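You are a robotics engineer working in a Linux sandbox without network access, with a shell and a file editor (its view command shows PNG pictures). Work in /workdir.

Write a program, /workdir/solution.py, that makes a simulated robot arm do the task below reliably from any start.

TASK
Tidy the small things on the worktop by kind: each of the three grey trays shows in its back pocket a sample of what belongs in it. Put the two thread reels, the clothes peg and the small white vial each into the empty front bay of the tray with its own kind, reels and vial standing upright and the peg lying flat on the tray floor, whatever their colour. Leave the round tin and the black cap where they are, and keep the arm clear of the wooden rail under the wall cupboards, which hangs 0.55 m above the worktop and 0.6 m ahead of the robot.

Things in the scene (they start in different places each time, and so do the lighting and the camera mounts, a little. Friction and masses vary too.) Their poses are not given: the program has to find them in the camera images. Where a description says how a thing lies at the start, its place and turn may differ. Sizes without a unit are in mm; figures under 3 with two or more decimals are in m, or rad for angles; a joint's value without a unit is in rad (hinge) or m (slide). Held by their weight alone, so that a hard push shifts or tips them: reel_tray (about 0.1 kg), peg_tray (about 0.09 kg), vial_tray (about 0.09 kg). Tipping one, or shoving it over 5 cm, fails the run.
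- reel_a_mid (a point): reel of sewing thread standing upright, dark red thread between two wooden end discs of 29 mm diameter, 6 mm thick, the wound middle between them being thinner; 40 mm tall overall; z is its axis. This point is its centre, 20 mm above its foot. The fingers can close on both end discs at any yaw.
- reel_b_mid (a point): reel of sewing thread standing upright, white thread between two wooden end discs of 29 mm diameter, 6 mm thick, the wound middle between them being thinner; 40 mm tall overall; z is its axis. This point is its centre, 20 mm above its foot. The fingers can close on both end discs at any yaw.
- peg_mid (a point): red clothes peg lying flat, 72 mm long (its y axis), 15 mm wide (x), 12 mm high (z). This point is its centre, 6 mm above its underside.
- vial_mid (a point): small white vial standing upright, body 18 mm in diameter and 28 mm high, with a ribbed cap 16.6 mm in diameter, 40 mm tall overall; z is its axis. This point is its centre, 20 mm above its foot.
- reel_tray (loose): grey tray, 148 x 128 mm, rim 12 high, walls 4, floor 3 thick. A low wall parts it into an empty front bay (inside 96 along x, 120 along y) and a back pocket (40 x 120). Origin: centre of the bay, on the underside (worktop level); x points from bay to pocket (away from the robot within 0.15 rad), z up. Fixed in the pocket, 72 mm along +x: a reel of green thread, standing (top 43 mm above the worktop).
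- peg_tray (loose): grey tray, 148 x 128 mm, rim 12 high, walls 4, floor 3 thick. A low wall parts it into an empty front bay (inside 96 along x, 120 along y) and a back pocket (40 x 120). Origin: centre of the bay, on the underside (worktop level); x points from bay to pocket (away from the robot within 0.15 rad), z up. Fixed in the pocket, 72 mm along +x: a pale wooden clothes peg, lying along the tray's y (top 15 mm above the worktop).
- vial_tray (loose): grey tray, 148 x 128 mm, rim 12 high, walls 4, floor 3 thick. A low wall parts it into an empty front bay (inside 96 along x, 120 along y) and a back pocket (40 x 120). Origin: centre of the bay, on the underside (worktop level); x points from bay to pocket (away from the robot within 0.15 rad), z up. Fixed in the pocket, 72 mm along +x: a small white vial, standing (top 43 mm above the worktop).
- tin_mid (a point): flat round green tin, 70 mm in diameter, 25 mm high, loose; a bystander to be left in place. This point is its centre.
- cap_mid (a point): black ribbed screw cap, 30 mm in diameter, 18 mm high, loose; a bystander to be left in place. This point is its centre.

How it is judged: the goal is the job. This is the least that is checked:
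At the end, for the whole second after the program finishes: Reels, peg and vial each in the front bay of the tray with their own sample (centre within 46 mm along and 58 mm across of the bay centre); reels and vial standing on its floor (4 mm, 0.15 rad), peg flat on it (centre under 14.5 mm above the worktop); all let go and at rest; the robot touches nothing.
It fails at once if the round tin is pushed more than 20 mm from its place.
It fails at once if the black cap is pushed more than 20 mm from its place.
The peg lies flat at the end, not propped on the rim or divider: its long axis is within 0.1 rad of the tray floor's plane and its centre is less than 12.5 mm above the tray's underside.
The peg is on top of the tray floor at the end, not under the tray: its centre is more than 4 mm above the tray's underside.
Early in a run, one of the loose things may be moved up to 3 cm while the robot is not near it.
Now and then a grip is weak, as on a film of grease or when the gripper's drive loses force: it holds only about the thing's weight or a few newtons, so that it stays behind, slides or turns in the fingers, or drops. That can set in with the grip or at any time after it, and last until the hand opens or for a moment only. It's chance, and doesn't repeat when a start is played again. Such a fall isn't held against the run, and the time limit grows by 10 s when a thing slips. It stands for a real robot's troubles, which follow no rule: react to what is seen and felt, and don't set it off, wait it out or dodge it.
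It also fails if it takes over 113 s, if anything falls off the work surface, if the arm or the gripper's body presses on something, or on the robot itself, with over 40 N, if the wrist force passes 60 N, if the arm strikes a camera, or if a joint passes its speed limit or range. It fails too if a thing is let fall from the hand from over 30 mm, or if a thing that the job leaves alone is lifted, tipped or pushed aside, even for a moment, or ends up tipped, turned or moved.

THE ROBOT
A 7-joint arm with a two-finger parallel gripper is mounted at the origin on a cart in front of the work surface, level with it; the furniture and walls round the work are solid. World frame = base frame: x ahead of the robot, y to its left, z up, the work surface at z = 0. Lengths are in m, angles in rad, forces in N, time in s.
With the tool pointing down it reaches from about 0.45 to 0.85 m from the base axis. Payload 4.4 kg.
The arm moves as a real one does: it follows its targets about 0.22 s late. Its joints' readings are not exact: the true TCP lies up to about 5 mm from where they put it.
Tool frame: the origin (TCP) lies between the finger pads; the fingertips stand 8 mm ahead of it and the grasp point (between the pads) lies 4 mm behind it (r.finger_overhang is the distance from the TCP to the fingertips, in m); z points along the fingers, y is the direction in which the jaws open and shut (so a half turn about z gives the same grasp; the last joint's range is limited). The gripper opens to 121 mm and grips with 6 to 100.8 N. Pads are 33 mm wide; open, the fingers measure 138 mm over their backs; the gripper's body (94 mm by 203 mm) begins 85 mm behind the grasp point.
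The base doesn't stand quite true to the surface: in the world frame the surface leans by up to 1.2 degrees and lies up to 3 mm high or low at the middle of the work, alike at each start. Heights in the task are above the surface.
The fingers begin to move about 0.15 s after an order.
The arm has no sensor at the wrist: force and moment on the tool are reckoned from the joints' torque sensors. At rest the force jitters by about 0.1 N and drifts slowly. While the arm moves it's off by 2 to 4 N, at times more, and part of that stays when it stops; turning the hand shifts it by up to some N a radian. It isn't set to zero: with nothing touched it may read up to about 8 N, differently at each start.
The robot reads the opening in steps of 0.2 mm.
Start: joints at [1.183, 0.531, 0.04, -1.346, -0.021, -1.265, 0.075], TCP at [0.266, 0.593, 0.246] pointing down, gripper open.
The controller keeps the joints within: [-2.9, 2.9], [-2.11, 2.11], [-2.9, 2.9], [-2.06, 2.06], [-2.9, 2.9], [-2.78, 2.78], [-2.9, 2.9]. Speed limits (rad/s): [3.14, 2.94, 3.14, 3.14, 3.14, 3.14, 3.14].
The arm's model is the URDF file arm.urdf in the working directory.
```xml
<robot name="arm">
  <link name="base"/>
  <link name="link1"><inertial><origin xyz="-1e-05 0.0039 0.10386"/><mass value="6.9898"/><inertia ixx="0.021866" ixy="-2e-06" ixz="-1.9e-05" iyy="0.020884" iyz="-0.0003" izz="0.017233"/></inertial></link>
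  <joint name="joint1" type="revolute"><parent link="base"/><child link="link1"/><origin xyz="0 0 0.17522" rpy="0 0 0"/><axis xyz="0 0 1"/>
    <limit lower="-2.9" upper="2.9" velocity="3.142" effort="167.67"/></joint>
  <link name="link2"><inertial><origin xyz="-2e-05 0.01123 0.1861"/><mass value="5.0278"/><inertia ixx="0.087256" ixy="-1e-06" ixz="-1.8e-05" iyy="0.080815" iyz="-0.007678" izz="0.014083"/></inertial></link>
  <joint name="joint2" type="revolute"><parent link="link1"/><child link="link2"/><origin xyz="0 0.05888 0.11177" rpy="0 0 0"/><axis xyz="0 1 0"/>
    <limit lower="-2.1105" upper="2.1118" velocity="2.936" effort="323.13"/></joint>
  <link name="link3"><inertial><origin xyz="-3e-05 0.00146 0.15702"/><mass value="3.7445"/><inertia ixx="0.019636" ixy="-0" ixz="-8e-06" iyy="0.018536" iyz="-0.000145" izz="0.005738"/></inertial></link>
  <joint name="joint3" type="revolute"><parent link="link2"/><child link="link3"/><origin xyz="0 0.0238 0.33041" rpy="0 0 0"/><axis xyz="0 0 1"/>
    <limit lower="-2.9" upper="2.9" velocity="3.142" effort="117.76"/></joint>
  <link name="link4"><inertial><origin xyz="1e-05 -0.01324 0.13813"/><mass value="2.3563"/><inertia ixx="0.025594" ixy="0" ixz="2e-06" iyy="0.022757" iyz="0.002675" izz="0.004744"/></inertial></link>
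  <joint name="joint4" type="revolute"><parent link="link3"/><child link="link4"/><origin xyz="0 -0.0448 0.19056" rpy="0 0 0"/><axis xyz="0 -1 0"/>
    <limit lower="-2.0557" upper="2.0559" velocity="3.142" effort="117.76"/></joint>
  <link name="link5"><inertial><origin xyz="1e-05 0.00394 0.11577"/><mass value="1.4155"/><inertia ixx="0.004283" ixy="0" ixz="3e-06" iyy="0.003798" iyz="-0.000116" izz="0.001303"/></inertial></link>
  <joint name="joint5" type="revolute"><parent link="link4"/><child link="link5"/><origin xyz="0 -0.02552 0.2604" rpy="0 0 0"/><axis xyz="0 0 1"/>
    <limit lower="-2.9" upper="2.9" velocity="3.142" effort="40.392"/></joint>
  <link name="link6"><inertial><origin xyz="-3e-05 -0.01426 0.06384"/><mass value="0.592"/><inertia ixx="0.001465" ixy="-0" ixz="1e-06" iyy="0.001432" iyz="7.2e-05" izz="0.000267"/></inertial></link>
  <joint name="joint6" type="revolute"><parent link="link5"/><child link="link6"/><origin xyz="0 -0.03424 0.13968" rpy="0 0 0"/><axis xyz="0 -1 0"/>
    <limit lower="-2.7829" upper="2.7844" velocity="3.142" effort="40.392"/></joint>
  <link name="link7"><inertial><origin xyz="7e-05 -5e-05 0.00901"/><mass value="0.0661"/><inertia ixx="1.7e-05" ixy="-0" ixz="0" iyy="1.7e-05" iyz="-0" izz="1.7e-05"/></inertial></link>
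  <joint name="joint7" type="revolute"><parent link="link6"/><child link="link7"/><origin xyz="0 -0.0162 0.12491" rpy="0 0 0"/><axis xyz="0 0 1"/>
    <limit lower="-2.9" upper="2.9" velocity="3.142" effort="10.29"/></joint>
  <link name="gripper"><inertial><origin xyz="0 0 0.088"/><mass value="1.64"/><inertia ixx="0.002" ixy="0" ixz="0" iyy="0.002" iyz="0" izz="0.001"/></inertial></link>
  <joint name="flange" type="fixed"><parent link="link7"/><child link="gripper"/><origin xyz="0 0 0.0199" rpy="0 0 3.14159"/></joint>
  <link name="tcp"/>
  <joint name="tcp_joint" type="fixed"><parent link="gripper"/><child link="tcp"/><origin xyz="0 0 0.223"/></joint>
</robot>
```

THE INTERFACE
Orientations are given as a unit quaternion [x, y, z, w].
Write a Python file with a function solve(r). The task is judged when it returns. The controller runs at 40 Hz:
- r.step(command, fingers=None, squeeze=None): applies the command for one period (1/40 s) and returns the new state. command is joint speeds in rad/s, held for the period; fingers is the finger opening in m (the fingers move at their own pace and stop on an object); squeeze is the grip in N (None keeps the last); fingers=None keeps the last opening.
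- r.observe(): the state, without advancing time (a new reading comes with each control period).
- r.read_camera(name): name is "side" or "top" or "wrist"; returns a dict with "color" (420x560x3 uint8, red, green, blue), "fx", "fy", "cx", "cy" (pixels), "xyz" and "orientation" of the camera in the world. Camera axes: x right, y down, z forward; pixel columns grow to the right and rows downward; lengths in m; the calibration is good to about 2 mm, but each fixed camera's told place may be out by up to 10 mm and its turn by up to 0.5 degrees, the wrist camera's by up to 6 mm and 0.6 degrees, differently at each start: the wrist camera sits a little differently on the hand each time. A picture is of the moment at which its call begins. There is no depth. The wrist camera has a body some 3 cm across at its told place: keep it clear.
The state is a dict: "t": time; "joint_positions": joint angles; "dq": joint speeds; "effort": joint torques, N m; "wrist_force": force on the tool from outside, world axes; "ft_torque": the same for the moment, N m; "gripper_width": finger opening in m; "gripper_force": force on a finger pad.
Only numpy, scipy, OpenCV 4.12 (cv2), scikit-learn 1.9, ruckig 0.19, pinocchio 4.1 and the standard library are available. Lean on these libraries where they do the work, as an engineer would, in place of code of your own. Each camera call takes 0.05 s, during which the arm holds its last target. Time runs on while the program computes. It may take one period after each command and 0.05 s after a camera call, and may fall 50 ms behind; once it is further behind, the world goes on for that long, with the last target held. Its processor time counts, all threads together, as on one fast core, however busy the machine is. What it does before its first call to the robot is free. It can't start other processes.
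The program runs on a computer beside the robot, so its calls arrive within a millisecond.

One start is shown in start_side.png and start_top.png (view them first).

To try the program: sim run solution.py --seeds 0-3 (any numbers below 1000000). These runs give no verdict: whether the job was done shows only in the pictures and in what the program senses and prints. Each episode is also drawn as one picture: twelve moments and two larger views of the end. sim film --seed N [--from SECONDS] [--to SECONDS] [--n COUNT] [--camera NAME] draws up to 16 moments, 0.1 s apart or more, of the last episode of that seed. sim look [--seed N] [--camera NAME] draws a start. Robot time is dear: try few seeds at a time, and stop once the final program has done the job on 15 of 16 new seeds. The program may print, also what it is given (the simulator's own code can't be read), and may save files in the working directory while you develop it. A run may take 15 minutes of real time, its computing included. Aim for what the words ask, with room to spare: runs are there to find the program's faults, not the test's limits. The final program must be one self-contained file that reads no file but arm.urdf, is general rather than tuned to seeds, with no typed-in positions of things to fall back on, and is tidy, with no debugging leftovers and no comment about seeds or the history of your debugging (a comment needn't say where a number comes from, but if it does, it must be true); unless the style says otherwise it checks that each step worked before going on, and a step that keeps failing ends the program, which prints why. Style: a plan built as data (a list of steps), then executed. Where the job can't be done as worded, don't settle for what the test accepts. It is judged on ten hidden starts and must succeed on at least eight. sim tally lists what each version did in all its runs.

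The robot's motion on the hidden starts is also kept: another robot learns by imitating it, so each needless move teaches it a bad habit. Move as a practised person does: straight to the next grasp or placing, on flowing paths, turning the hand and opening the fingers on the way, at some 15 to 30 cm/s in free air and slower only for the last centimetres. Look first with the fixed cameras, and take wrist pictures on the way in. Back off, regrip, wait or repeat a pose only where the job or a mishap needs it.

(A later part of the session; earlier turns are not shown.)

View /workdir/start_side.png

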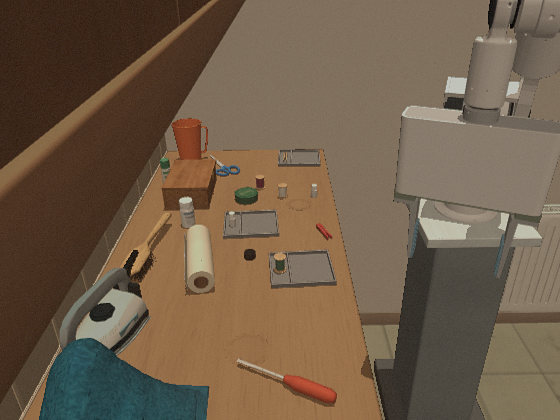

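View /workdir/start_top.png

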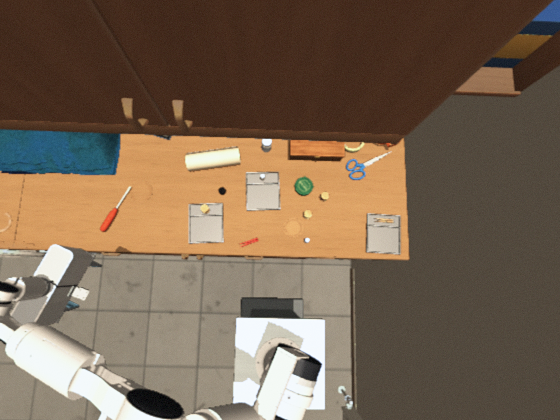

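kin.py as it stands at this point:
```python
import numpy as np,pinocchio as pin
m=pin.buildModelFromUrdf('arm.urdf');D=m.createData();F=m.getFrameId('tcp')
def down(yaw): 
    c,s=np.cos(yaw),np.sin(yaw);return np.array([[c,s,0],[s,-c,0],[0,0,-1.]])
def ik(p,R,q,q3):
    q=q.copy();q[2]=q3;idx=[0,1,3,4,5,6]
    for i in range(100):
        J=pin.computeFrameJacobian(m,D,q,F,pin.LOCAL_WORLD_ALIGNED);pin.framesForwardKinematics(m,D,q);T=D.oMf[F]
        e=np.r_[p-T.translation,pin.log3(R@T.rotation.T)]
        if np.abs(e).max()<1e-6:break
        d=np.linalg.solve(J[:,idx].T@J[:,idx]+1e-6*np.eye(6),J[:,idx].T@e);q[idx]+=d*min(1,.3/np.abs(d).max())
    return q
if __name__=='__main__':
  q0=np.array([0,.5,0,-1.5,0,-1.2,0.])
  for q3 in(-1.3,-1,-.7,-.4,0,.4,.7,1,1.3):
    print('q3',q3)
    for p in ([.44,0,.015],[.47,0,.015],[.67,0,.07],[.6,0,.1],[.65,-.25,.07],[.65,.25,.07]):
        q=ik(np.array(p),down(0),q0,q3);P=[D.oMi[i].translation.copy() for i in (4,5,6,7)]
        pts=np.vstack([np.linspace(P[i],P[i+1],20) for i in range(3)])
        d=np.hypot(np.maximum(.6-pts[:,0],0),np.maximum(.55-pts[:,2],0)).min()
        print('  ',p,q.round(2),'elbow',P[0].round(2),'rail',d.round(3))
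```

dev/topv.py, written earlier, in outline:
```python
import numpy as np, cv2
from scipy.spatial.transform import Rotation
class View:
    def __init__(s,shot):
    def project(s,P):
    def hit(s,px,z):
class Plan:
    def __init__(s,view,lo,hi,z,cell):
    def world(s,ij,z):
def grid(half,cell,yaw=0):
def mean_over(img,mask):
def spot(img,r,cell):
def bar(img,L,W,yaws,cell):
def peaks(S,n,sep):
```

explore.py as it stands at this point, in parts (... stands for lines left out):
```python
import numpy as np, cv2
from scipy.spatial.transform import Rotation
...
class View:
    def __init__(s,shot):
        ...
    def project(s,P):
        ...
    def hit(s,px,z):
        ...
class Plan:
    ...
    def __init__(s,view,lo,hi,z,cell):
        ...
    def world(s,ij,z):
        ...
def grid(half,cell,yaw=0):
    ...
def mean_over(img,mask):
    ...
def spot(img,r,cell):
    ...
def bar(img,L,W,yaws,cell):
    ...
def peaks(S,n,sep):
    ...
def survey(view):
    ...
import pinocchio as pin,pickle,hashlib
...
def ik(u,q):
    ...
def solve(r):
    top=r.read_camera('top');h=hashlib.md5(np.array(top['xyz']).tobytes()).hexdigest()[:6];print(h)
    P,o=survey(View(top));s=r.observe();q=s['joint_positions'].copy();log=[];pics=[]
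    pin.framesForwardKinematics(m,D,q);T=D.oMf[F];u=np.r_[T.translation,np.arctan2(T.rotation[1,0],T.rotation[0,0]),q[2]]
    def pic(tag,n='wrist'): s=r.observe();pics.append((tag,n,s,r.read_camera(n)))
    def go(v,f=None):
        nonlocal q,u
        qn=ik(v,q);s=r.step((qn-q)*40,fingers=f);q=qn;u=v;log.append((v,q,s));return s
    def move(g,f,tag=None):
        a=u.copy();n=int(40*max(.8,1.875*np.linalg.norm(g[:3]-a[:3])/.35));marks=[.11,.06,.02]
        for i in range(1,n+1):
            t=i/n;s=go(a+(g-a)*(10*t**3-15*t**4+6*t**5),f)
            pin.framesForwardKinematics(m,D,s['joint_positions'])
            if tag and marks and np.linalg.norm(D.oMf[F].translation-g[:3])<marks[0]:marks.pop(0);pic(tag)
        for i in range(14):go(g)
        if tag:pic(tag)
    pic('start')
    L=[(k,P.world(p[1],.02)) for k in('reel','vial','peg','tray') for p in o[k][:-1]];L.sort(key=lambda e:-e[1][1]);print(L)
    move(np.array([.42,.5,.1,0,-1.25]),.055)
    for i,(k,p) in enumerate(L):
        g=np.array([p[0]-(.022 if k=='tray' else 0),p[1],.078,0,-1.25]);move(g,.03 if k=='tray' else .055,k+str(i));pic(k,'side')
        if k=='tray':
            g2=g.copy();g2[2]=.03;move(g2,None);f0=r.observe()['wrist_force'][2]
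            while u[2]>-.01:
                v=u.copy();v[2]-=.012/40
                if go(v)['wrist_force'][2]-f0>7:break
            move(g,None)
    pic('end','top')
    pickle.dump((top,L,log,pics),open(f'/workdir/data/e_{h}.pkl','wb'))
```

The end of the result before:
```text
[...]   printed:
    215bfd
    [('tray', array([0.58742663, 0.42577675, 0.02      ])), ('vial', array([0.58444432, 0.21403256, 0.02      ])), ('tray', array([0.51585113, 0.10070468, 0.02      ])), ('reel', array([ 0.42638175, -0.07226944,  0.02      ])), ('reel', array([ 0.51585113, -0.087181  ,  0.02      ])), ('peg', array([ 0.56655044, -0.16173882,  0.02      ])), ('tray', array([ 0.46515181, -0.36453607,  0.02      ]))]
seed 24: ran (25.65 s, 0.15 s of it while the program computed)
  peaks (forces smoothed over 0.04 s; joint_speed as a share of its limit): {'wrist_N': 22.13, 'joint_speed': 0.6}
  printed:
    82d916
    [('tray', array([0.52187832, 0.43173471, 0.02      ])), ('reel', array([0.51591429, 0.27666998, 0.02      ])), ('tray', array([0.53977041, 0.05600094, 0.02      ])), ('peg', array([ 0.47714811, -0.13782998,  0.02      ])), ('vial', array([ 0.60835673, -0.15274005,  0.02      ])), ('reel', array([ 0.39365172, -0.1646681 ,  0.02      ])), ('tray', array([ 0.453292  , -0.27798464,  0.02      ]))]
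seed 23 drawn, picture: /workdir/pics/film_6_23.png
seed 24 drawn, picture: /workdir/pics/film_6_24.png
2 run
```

```bash
cd /workdir; python3 -c "import matplotlib" ; cat > dev/v3.py <<'E'
import pickle,cv2,numpy as np,sys
sys.path.insert(0,'.');from kin import *
for h in('215bfd','82d916'):
    top,L,log,pics=pickle.load(open(f'data/e_{h}.pkl','rb'))
    W=[p for p in pics if p[1]=='wrist'];I=[]
    for i,p in enumerate(W):
        if i==0 or i%4 in(1,0):
            im=p[3]['color'][:330,:,::-1].copy();cv2.putText(im,p[0]+' %d'%i,(5,20),0,.6,(255,255,255));I.append(im)
    I+=[pics[-1][3]['color'][90:,:,::-1]]
    cv2.imwrite(f'pics/w_{h}.png',np.vstack([np.hstack(I[i:i+4]) for i in range(0,16,4)]))
    z=[]
    for u,q,s in log:
        pin.framesForwardKinematics(m,D,s['joint_positions']);z.append(D.oMf[F].translation.copy())
    z=np.array(z);U=np.array([l[0] for l in log]);Fz=np.array([l[2]['wrist_force'] for l in log])
    for i in range(1,len(U)-1):
        if U[i,2]<U[i-1,2] and U[i,2]<U[i+1,2] and U[i,2]<.03:
            print(U[i].round(3));print(' cmd',(U[i-10:i+12,2]*1000).round(1));print(' z',(z[i-10:i+12,2]*1000).round(1));print(' F',Fz[i-10:i+12,2].round(1));print(' Fpre',Fz[i-110:i-10:4,2].round(1))
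    print((log[-1][1]-log[-1][2]['joint_positions']).round(4),[round(l[2]['gripper_width'],4) for l in log[:36]])
    print((z[:110:4]-U[:110:4,:3]).round(4)[-12:])
E
python3 dev/v3.py
```

View /workdir/pics/w_215bfd.png

View /workdir/pics/w_82d916.png

View /workdir/pics/film_6_24.png

```text
[ 0.565  0.426  0.016  0.    -1.25 ]
 cmd [18.9 18.6 18.3 18.  17.7 17.4 17.1 16.8 16.5 16.2 15.9 15.9 16.  16.3
 16.9 17.7 18.9 20.5 22.3 24.5 27.1 29.9]
 z [22.  21.7 21.4 21.1 20.7 20.5 20.2 19.9 19.6 19.3 19.1 19.1 19.1 19.1
 19.1 19.1 19.1 19.1 19.1 19.1 19.1 19.2]
 F [ 0.9  0.2  0.   0.1  0.1  0.2  0.4  0.2  0.6  0.7  9.3 10.7  9.2 11.
 13.1 14.1 14.1 13.4 12.7 12.5 10.9  3.9]
 Fpre [-0.  -1.  -0.3 -0.7 -0.8  0.1  0.5  1.   1.3  0.4  0.   0.5  0.1  0.9
  0.3  0.6  0.4  0.7  1.5  0.7  0.9  1.3  1.3  1.3  0.7]
[ 0.494  0.101  0.011  0.    -1.25 ]
 cmd [14.4 14.1 13.8 13.5 13.2 12.9 12.6 12.3 12.  11.7 11.4 11.4 11.5 11.9
 12.5 13.4 14.6 16.3 18.3 20.7 23.4 26.4]
 z [17.3 17.  16.7 16.4 16.1 15.8 15.5 15.2 14.9 14.6 14.4 14.3 14.3 14.3
 14.3 14.3 14.3 14.3 14.3 14.3 14.4 14.5]
 F [ 0.6  0.3  0.5  0.2  0.7  0.4 -0.   0.3  0.  -0.   9.7 17.9 16.7 17.2
 20.2 21.8 21.8 21.1 19.6 18.6 10.7  0.2]
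 Fpre [-0.4 -0.3 -0.8  0.1  1.1  1.6  0.4  1.   0.7 -0.3 -0.6  0.5  0.4  0.3
  1.3  1.   0.4  1.3  1.1  0.4  1.3  1.4  1.3  1.1  0.2]
[ 0.443 -0.365  0.004  0.    -1.25 ]
 cmd [ 7.5  7.2  6.9  6.6  6.3  6.   5.7  5.4  5.1  4.8  4.5  4.5  4.7  5.
  5.7  6.7  8.1  9.9 12.1 14.7 17.7 21.1]
 z [10.5 10.2  9.9  9.6  9.2  8.9  8.6  8.3  8.   7.7  7.5  7.4  7.4  7.4
  7.4  7.4  7.4  7.4  7.4  7.4  7.5  7.6]
 F [-0.1  0.6  0.5  0.7  0.1  0.1  0.8  1.1  0.5  0.9 12.4 21.3 19.3 19.1
 21.6 23.3 22.9 22.  21.  20.2 12.6  1.1]
 Fpre [ 2.5  0.5  0.4  0.9  0.5  0.7  1.4  1.7  1.8  1.7  0.9  0.6  0.9  0.5
  0.5  0.4  0.7  1.1 -0.1  0.6  1.4  0.9  0.9 -0.2  0.1]
[ 0.0001 -0.0011 -0.0003 -0.0002 -0.0008 -0.0003  0.0005] [0.1211, 0.1211, 0.1211, 0.1211, 0.1211, 0.1211, 0.12, 0.1176, 0.1144, 0.1109, 0.1072, 0.1032, 0.0992, 0.0952, 0.091, 0.087, 0.0829, 0.0787, 0.0747, 0.0706, 0.0664, 0.0622, 0.0594, 0.0576, 0.0565, 0.0558, 0.0555, 0.0554, 0.0552, 0.055, 0.055, 0.055, 0.055, 0.055, 0.055, 0.055]
[[-0.0008  0.0013  0.0016]
 [-0.0059  0.004   0.0024]
 [-0.0199  0.0112  0.0042]
 [-0.0383  0.021   0.0067]
 [-0.0533  0.029   0.0089]
 [-0.0594  0.0324  0.0099]
 [-0.0406  0.022   0.007 ]
 [-0.0236  0.0118  0.0042]
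 [-0.0093  0.0043  0.002 ]
 [-0.0034  0.0015  0.0011]
 [-0.0013  0.001   0.0009]
 [-0.0009  0.0013  0.0009]]
[ 0.5    0.432  0.016  0.    -1.25 ]
 cmd [19.2 18.9 18.6 18.3 18.  17.7 17.4 17.1 16.8 16.5 16.2 16.2 16.3 16.6
 17.2 18.  19.2 20.7 22.6 24.8 27.3 30.1]
 z [22.3 22.  21.7 21.4 21.1 20.8 20.5 20.2 19.9 19.6 19.5 19.5 19.5 19.5
 19.5 19.5 19.5 19.5 19.5 19.5 19.5 19.6]
 F [ 2.4  2.7  2.8  2.5  2.7  2.6  2.5  2.4  2.   8.5 16.3 15.7 15.3 17.8
 20.  20.6 20.7 19.8 19.1 19.2 17.   8.4]
 Fpre [2.  1.5 1.4 1.4 1.1 1.3 1.4 1.7 2.3 3.8 3.2 3.1 2.6 2.  2.4 3.6 3.5 3.2
 2.5 2.8 2.8 3.3 4.6 3.3 2.4]
[ 0.518  0.056  0.01   0.    -1.25 ]
 cmd [13.5 13.2 12.9 12.6 12.3 12.  11.7 11.4 11.1 10.8 10.5 10.5 10.6 11.
 11.6 12.5 13.8 15.5 17.5 19.9 22.7 25.7]
 z [16.4 16.1 15.8 15.5 15.2 14.9 14.6 14.3 14.  13.7 13.5 13.5 13.5 13.5
 13.4 13.4 13.4 13.4 13.5 13.5 13.5 13.7]
 F [ 2.6  3.   2.6  2.8  2.9  3.3  2.7  2.9  3.   3.8 17.3 21.2 19.5 21.3
 24.  25.1 25.1 24.4 23.2 22.5 14.7  3.6]
 Fpre [1.5 1.7 2.4 3.5 3.2 3.  3.  2.3 2.2 2.8 3.1 3.2 3.2 3.6 3.2 4.3 3.5 3.6
 2.8 2.3 3.5 3.3 3.  2.6 2.9]
[ 0.431 -0.278  0.006  0.    -1.25 ]
 cmd [ 9.   8.7  8.4  8.1  7.8  7.5  7.2  6.9  6.6  6.3  6.   6.   6.2  6.5
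  7.2  8.1  9.5 11.3 13.5 16.  19.  22.2]
 z [11.9 11.6 11.3 11.  10.7 10.4 10.1  9.8  9.5  9.2  8.9  8.9  8.9  8.9
  8.9  8.8  8.8  8.9  8.9  8.9  9.   9.2]
 F [ 2.6  2.9  3.3  2.9  2.9  2.9  3.3  3.5  3.   3.2 11.3 18.6 16.4 18.
 21.2 22.6 22.5 21.7 20.4 19.   9.2  2.6]
 Fpre [2.7 3.4 2.8 2.2 2.  2.9 2.8 2.1 1.9 1.4 2.1 3.  2.2 2.7 2.5 2.8 2.6 3.2
 3.8 3.1 2.8 3.7 2.8 2.5 2.3]
[ 0.0003 -0.0013  0.0001 -0.0002 -0.001  -0.0004  0.0007] [0.1211, 0.1211, 0.1211, 0.1211, 0.1211, 0.1211, 0.12, 0.1176, 0.1144, 0.1109, 0.1072, 0.1032, 0.0992, 0.0952, 0.091, 0.087, 0.0829, 0.0787, 0.0747, 0.0706, 0.0664, 0.0622, 0.0594, 0.0576, 0.0565, 0.0558, 0.0555, 0.0554, 0.0552, 0.055, 0.055, 0.055, 0.055, 0.055, 0.055, 0.055]
[[-0.0006  0.0014  0.0017]
 [-0.0041  0.0043  0.0024]
 [-0.0136  0.0124  0.0047]
 [-0.0255  0.0228  0.0078]
 [-0.0337  0.0302  0.01  ]
 [-0.0345  0.0308  0.0102]
 [-0.0201  0.0169  0.006 ]
 [-0.0081  0.0065  0.0028]
 [-0.0032  0.0027  0.0015]
 [-0.0012  0.0014  0.001 ]
 [-0.0007  0.0013  0.0009]
 [-0.0005  0.0013  0.0008]]
Traceback (most recent call last):
  File "<string>", line 1, in <module>
    import matplotlib
ModuleNotFoundError: No module named 'matplotlib'
```

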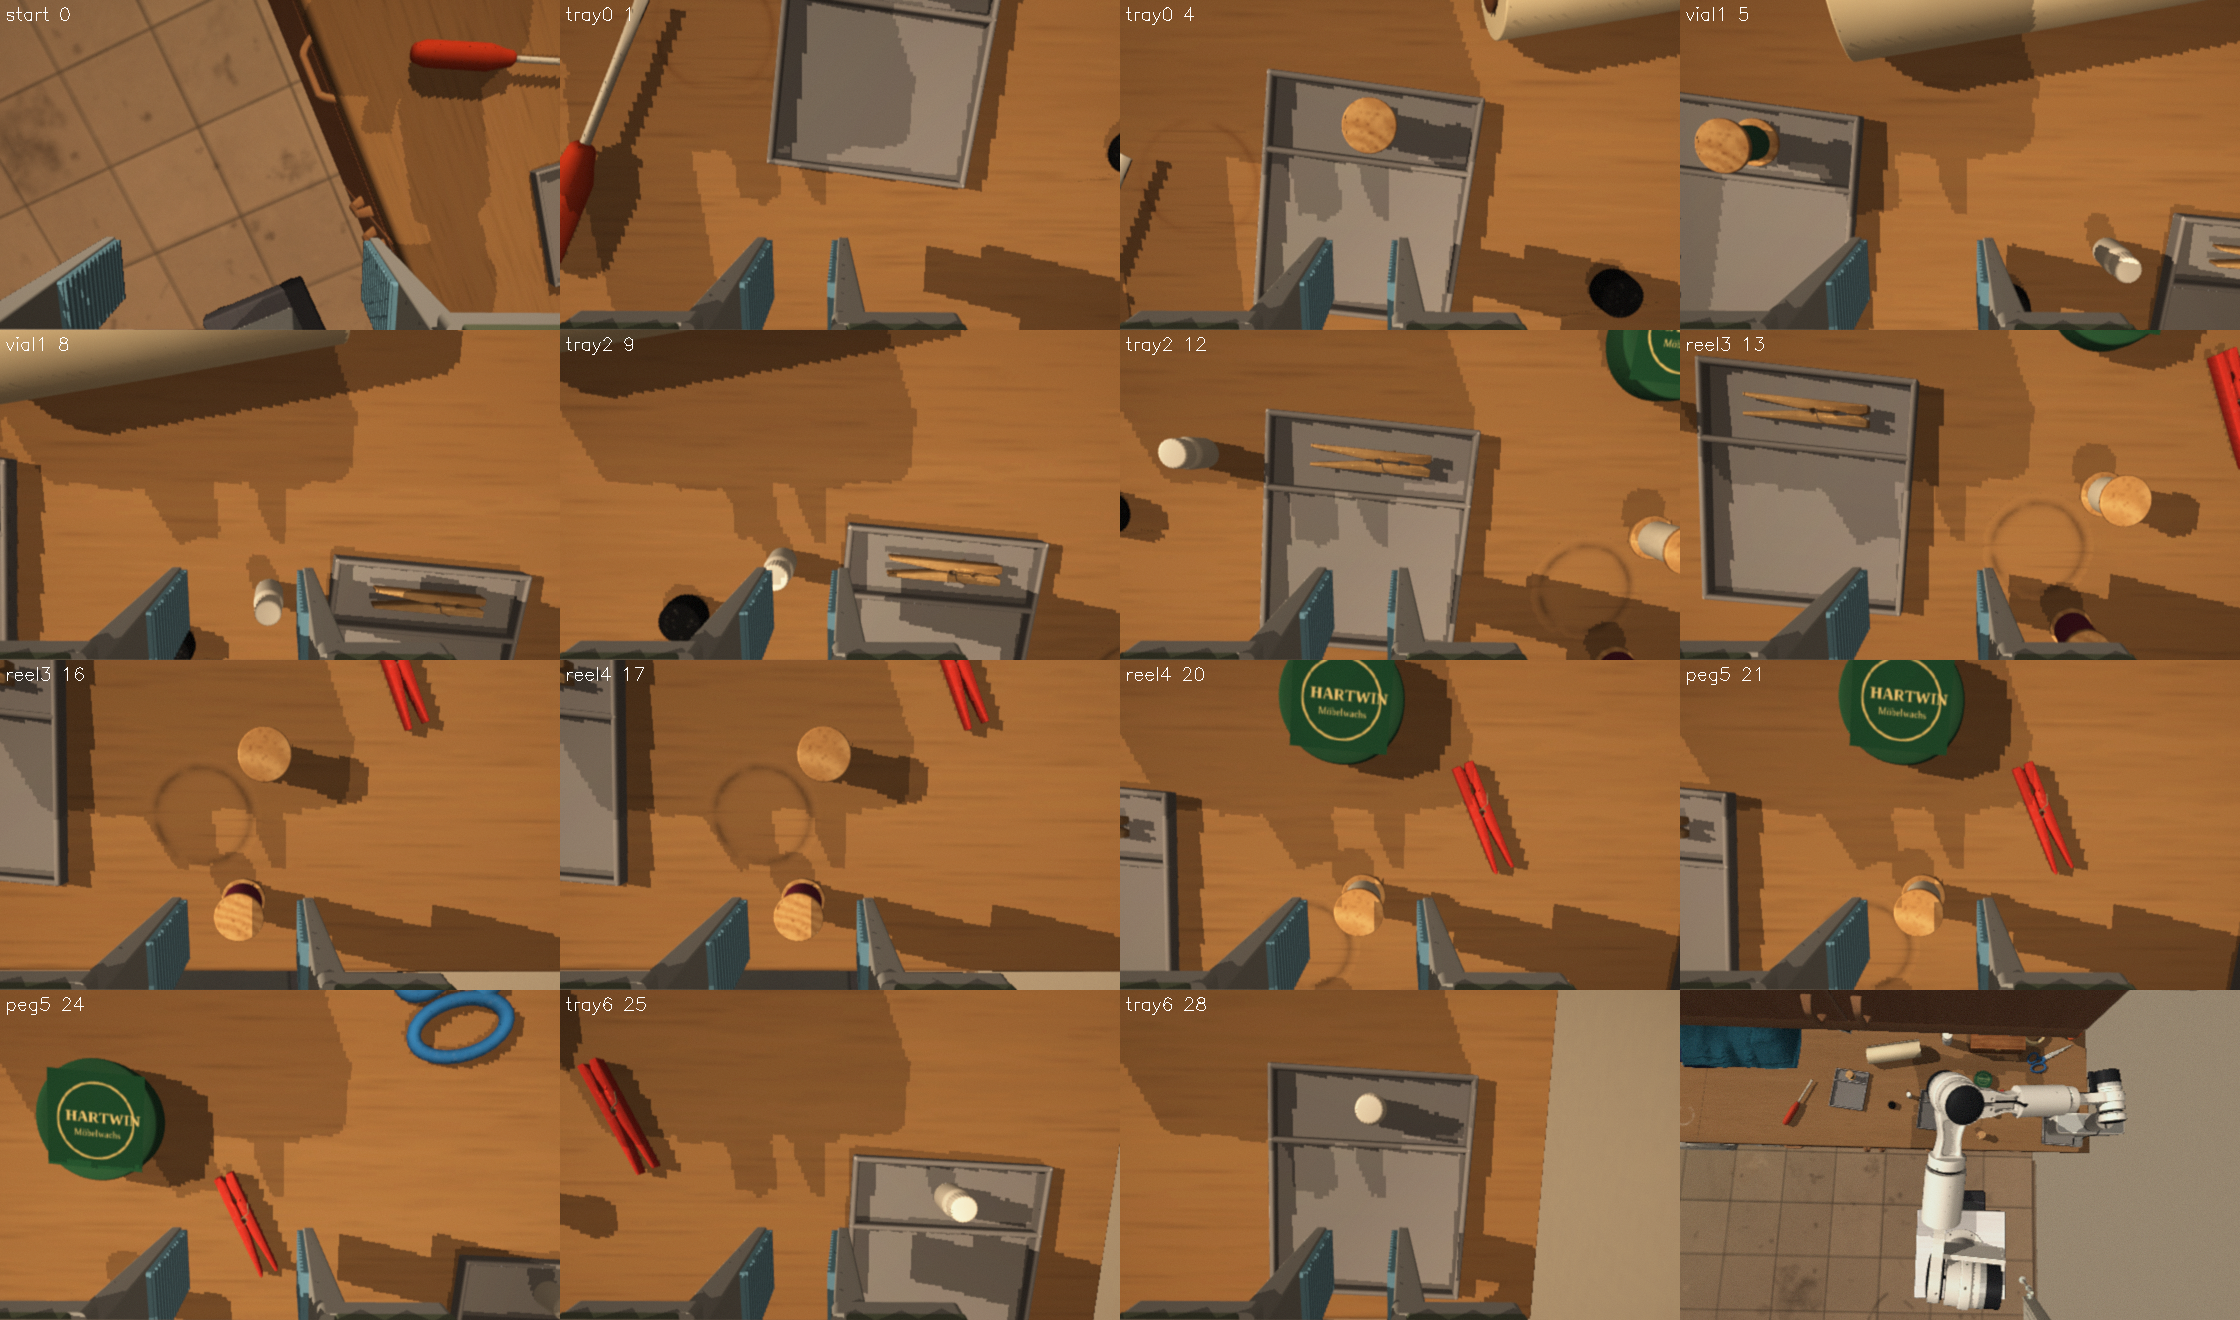

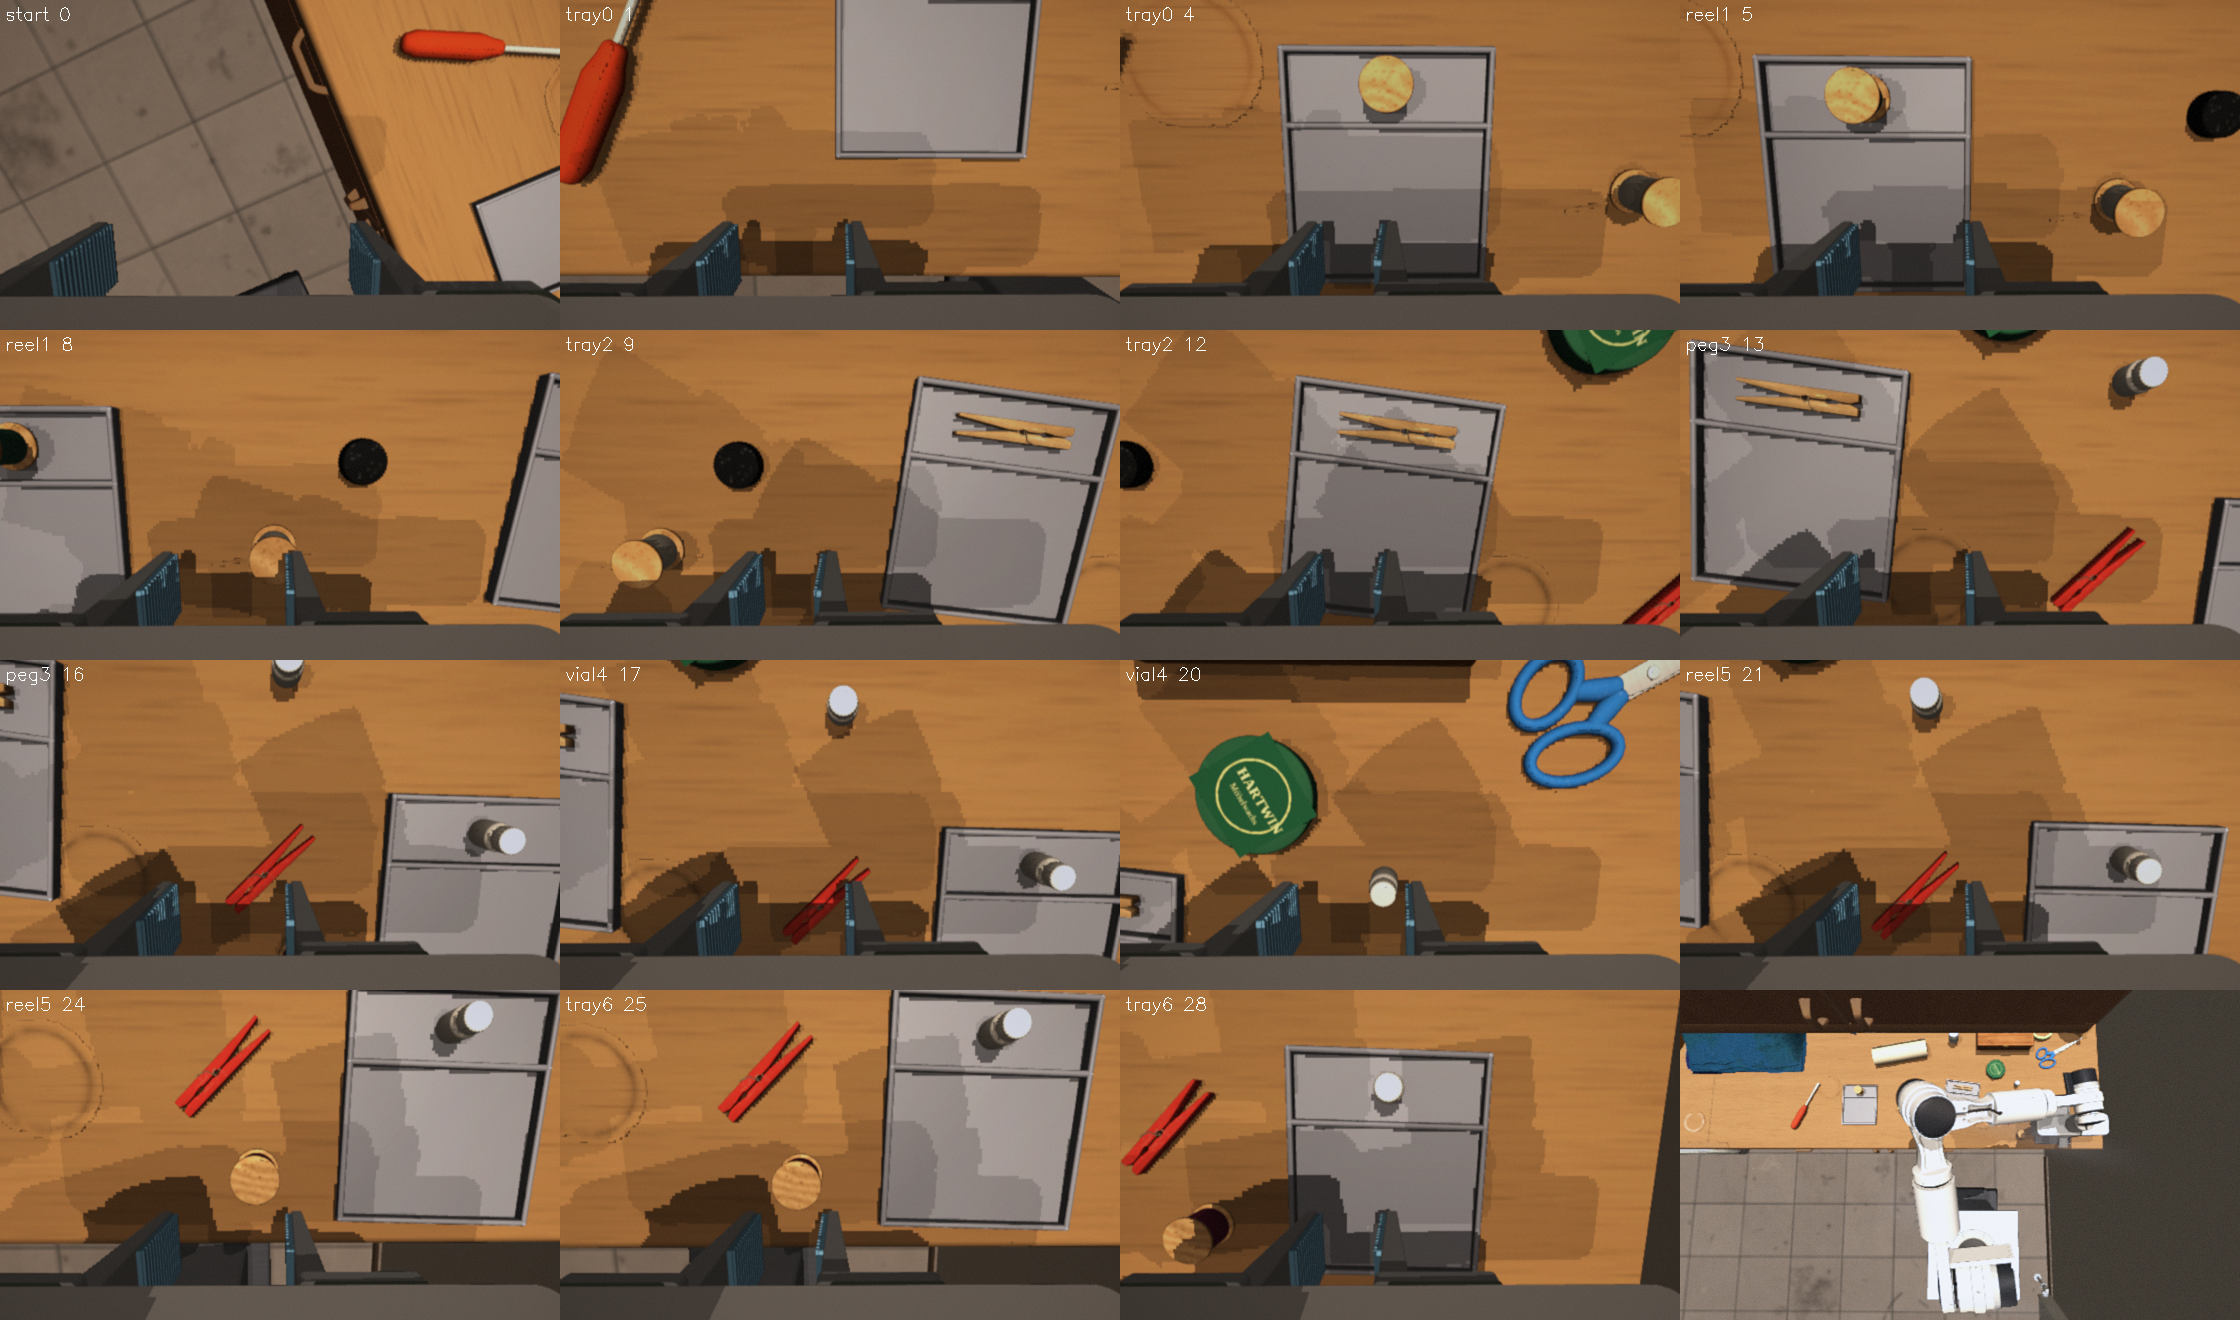

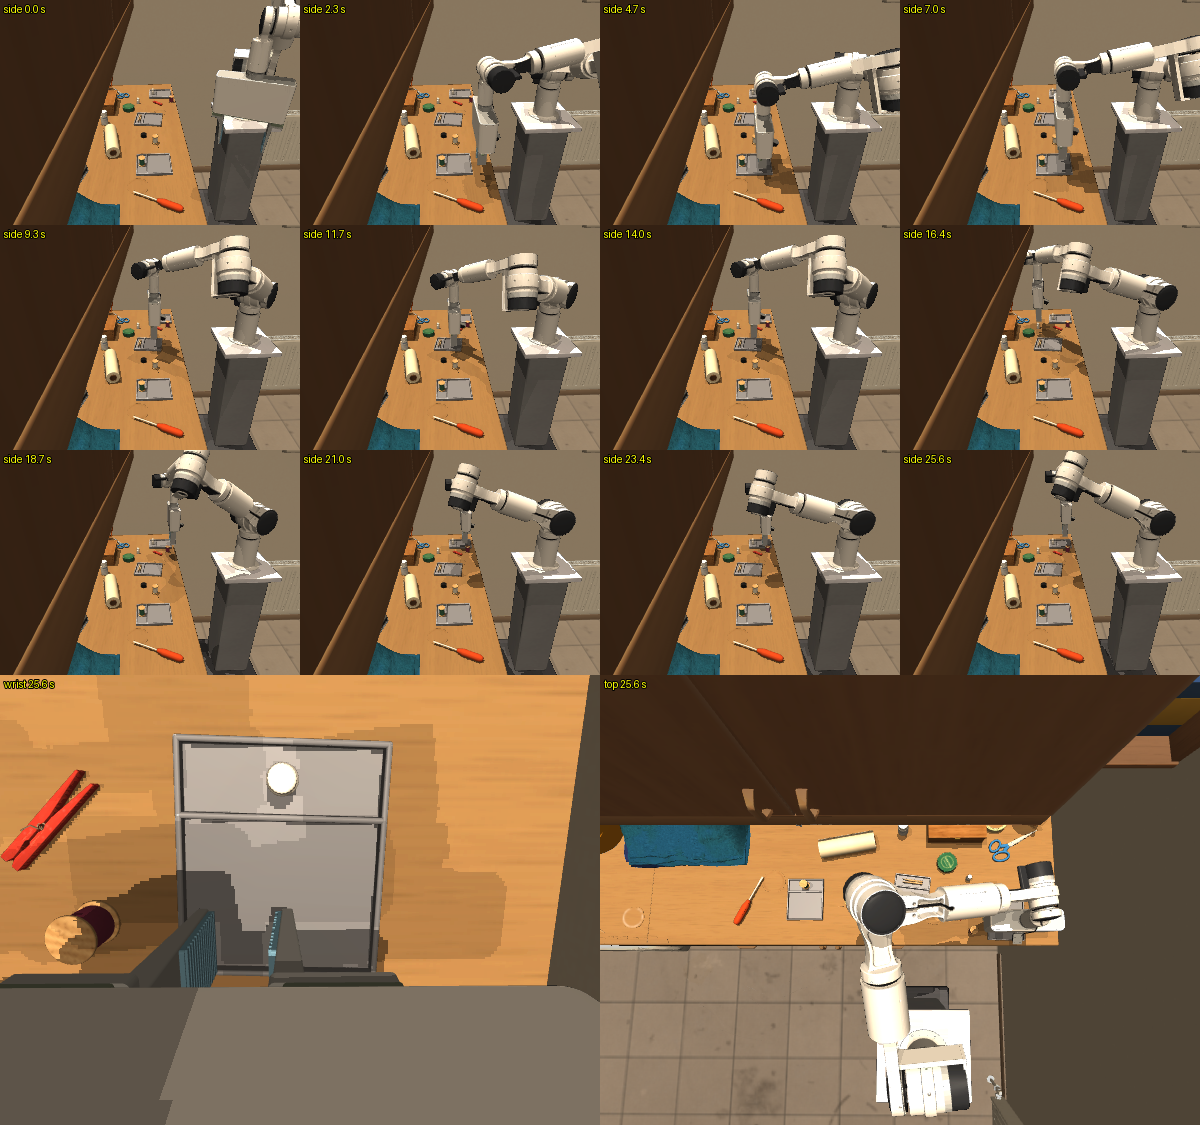

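```bash
cd /workdir; for s in $(seq 10 39); do p=$(sim look --seed $s --camera wrist | awk '{print $2}'); mv $p looks/wrist_$s.png; done
cat > dev/v4.py <<'E'
import pickle,cv2,numpy as np,sys
sys.path[:0]=['.','dev'];from kin import *;from topv import View
SP=[(4,(0,.07,0),.08),(4,(0,0,0),.075),(4,(0,-.05,0),.065),(4,(0,-.025,.12),.06),(5,(0,0,-.06),.06),(5,(0,0,0),.055),(5,(0,0,.07),.05),(6,(0,.06,0),.06),(6,(0,-.02,0),.055),(7,(0,0,-.04),.04)]
I=[]
for h in('215bfd','82d916'):
    top,L,log,pics=pickle.load(open(f'data/e_{h}.pkl','rb'))
    W=[p for p in pics if p[1]!='wrist']
    for p in (W[1],W[4],W[-1]):
        v=View(p[3]);im=v.rgb[...,::-1].copy();pin.forwardKinematics(m,D,p[2]['joint_positions'])
        for j,o,r in SP:
            P=D.oMi[j].act(np.array(o,float));cv2.circle(im,tuple(v.project(P).astype(int)),int(r*v.f[0]/((P-v.p)@v.R[:,2])),(0,0,255))
        I.append(im)
cv2.imwrite('pics/t.png',np.vstack([np.hstack(I[:3]),np.hstack(I[3:])]))
I=[]
for s in range(10,22):
    a=cv2.imread(f'looks/wrist_{s}.png')[200:350];a=np.hstack([a[:,30:150],a[:,330:430]]);L=np.log(a+8.)
    b=np.clip((L[...,0]-L[...,2])*250+80,0,255).astype('u1')
    I.append(cv2.resize(np.vstack([a,np.dstack([b]*3)]),None,fx=2,fy=2,interpolation=cv2.INTER_NEAREST))
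cv2.imwrite('pics/s.png',np.vstack([np.hstack(I[i:i+4]) for i in(0,4,8)]))
E
python3 dev/v4.py
```

View /workdir/pics/t.png

View /workdir/pics/s.png

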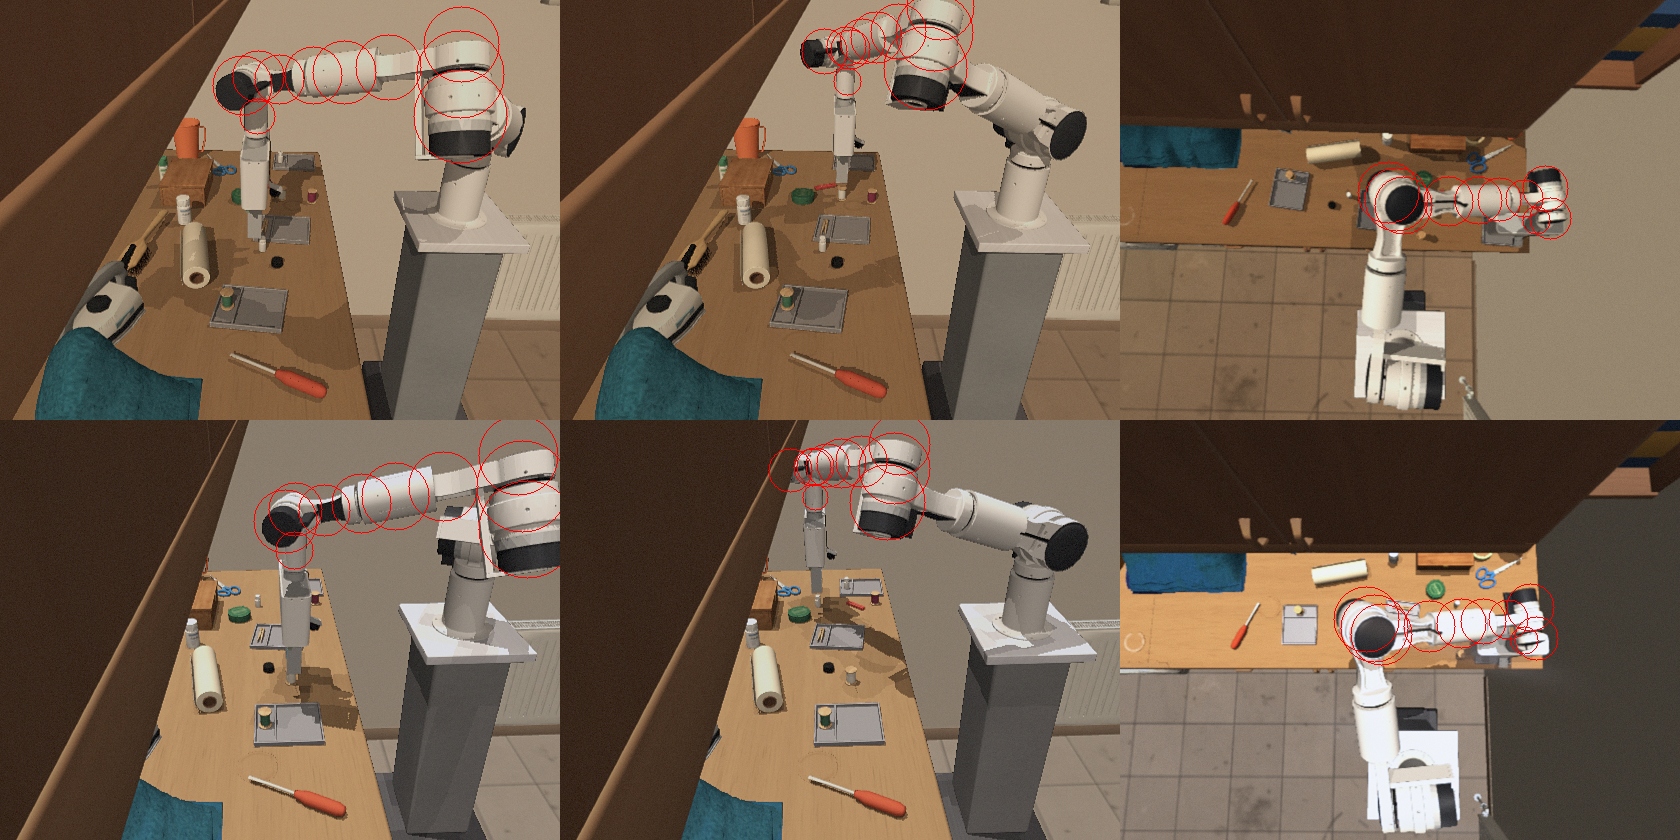

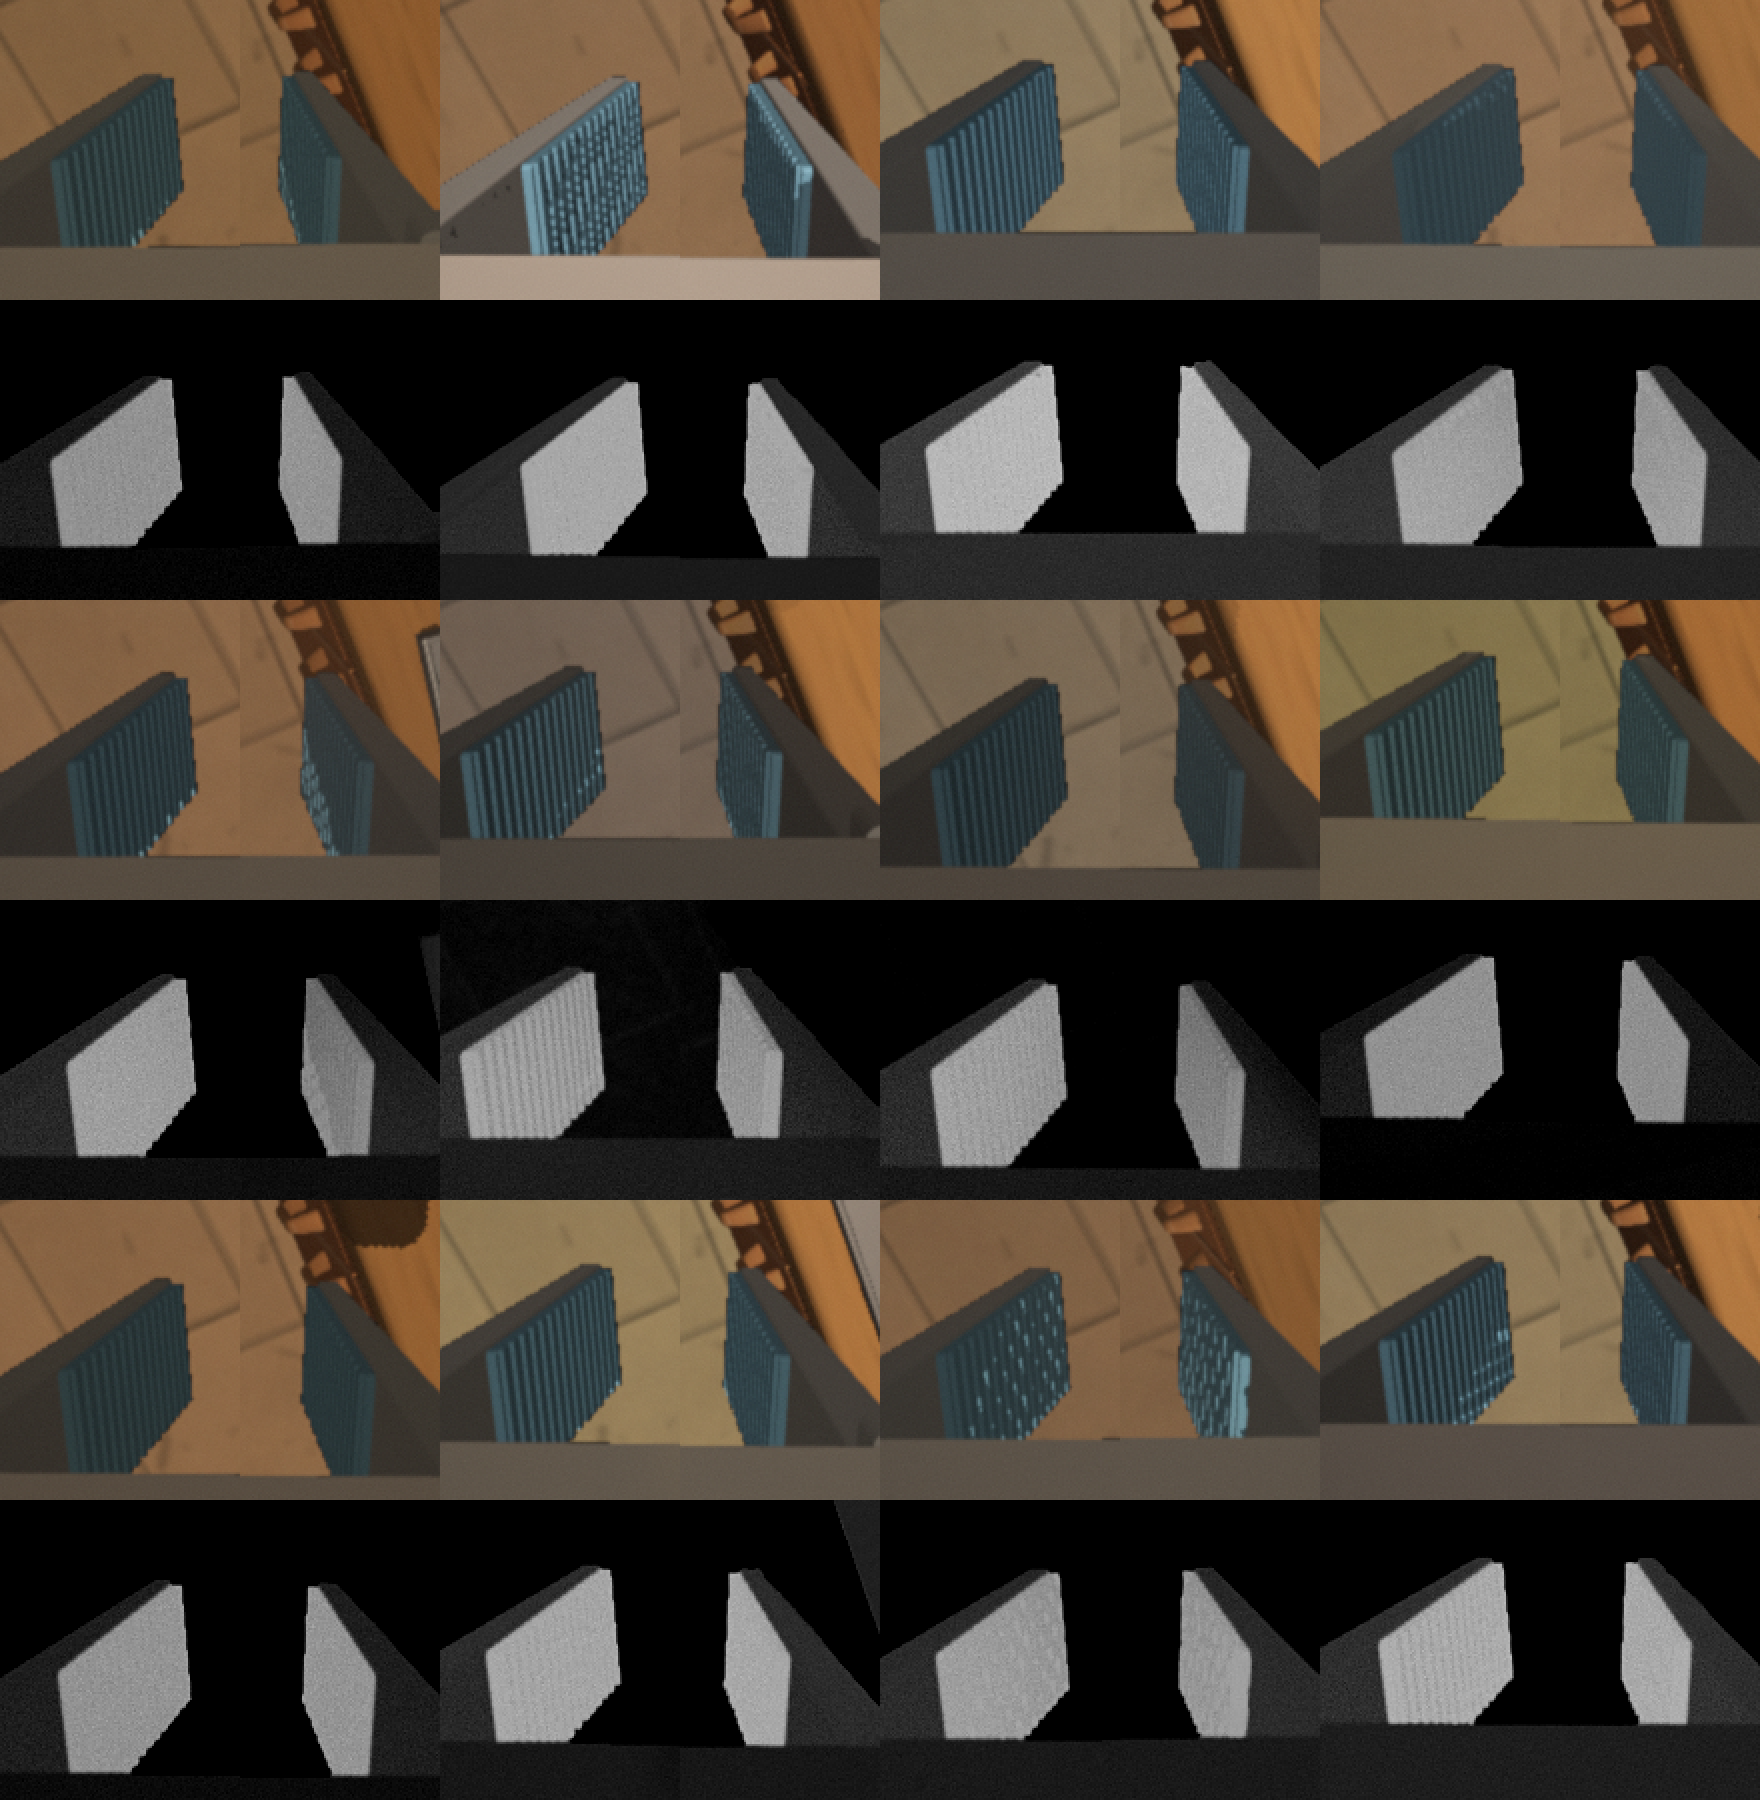

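```bash
cd /workdir; cat > dev/v5.py <<'E'
import pickle,cv2,numpy as np,sys
sys.path[:0]=['.','dev'];from kin import *;from topv import View
from scipy.optimize import least_squares
d=pickle.load(open('data/c_d9ce79.pkl','rb'));v=View(d['wrist']);pin.framesForwardKinematics(m,D,d['s']['joint_positions']);T=D.oMf[F]
O=[]
for s in range(10,40):
    a=cv2.imread(f'looks/wrist_{s}.png');L=np.log(a+8.);bl=L[...,0]-L[...,2]
    mk=(bl>np.percentile(bl,99.3)-.27).astype('u1');n,lab,st,ce=cv2.connectedComponentsWithStats(mk)
    ids=sorted(1+np.argsort(-st[1:,4])[:2],key=lambda i:ce[i,0]);px=[]
    for i,sg in zip(ids,(1,-1)):
        p=np.argwhere(lab==i)[:,::-1]
        px+=[p[np.argmax(p@[sg,-1])]+[.5*sg,-.5],p[np.argmax(p@[sg,.2])]+[.5*sg,.5]]
    px=np.array(px)
    def f(x):
        P=np.array([[a*x[3],b*.06056,.008] for b in(-1,1) for a in(1,-1)])-x[:3]
        return (v.project(P@T.rotation.T+T.translation)-px).ravel()
    r=least_squares(f,[0,0,0,.016]);O.append(np.r_[r.x*1000,np.abs(r.fun).max()])
O=np.array(O);np.set_printoptions(suppress=True,precision=1);print(O,O.mean(0),O.std(0))
E
python3 dev/v5.py
```

```text
[[ 3.2  3.4  0.2 15.7  0.9]
 [ 4.5 -3.1  0.5 15.8  0.6]
 [-1.9  0.4  7.  15.8  0.8]
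 [-0.6 -4.   5.5 15.7  0.6]
 [ 2.3 -1.6  3.8 15.5  0.3]
 [-0.1  5.3  6.5 15.6  0.4]
 [ 3.4  0.3  6.  15.7  1.1]
 [-3.6 -0.1  6.6 15.8  2.1]
 [ 3.2 -1.4  6.9 15.7  0.7]
 [ 0.5  2.7  2.9 15.5  1.1]
 [ 0.1 -0.5  5.2 15.7  0.9]
 [-2.  -1.3  4.7 15.8  0.6]
 [ 1.6 -1.5  1.3 15.8  0.4]
 [ 1.9 -1.4  7.5 15.9  1.1]
 [-5.4  4.2  1.5 15.5  0.9]
 [ 2.   3.4  3.3 15.8  0.6]
 [ 4.6  1.   4.8 15.6  1.1]
 [-0.5 -4.7  0.3 15.8  0.6]
 [-3.4  1.7  0.6 15.6  0.6]
 [ 3.  -1.2  6.4 15.6  1.4]
 [ 2.5 -0.4  0.5 15.7  0.9]
 [-3.2 -5.7  4.  15.7  1.6]
 [-0.8  0.6  5.5 15.7  1.1]
 [-6.1 -0.3  2.3 15.7  1.1]
 [ 3.4  1.4  3.6 15.9  0.6]
 [ 3.1 -1.3 -0.3 15.8  0.4]
 [-1.3 -2.6  0.1 15.7  0.4]
 [ 0.7  0.7 -1.4 15.8  0.6]
 [ 2.8 -1.5  4.4 15.9  1.1]
 [-1.9 -2.9  2.8 15.7  0.8]] [ 0.4 -0.4  3.4 15.7  0.9] [2.9 2.5 2.6 0.1 0.4]
```

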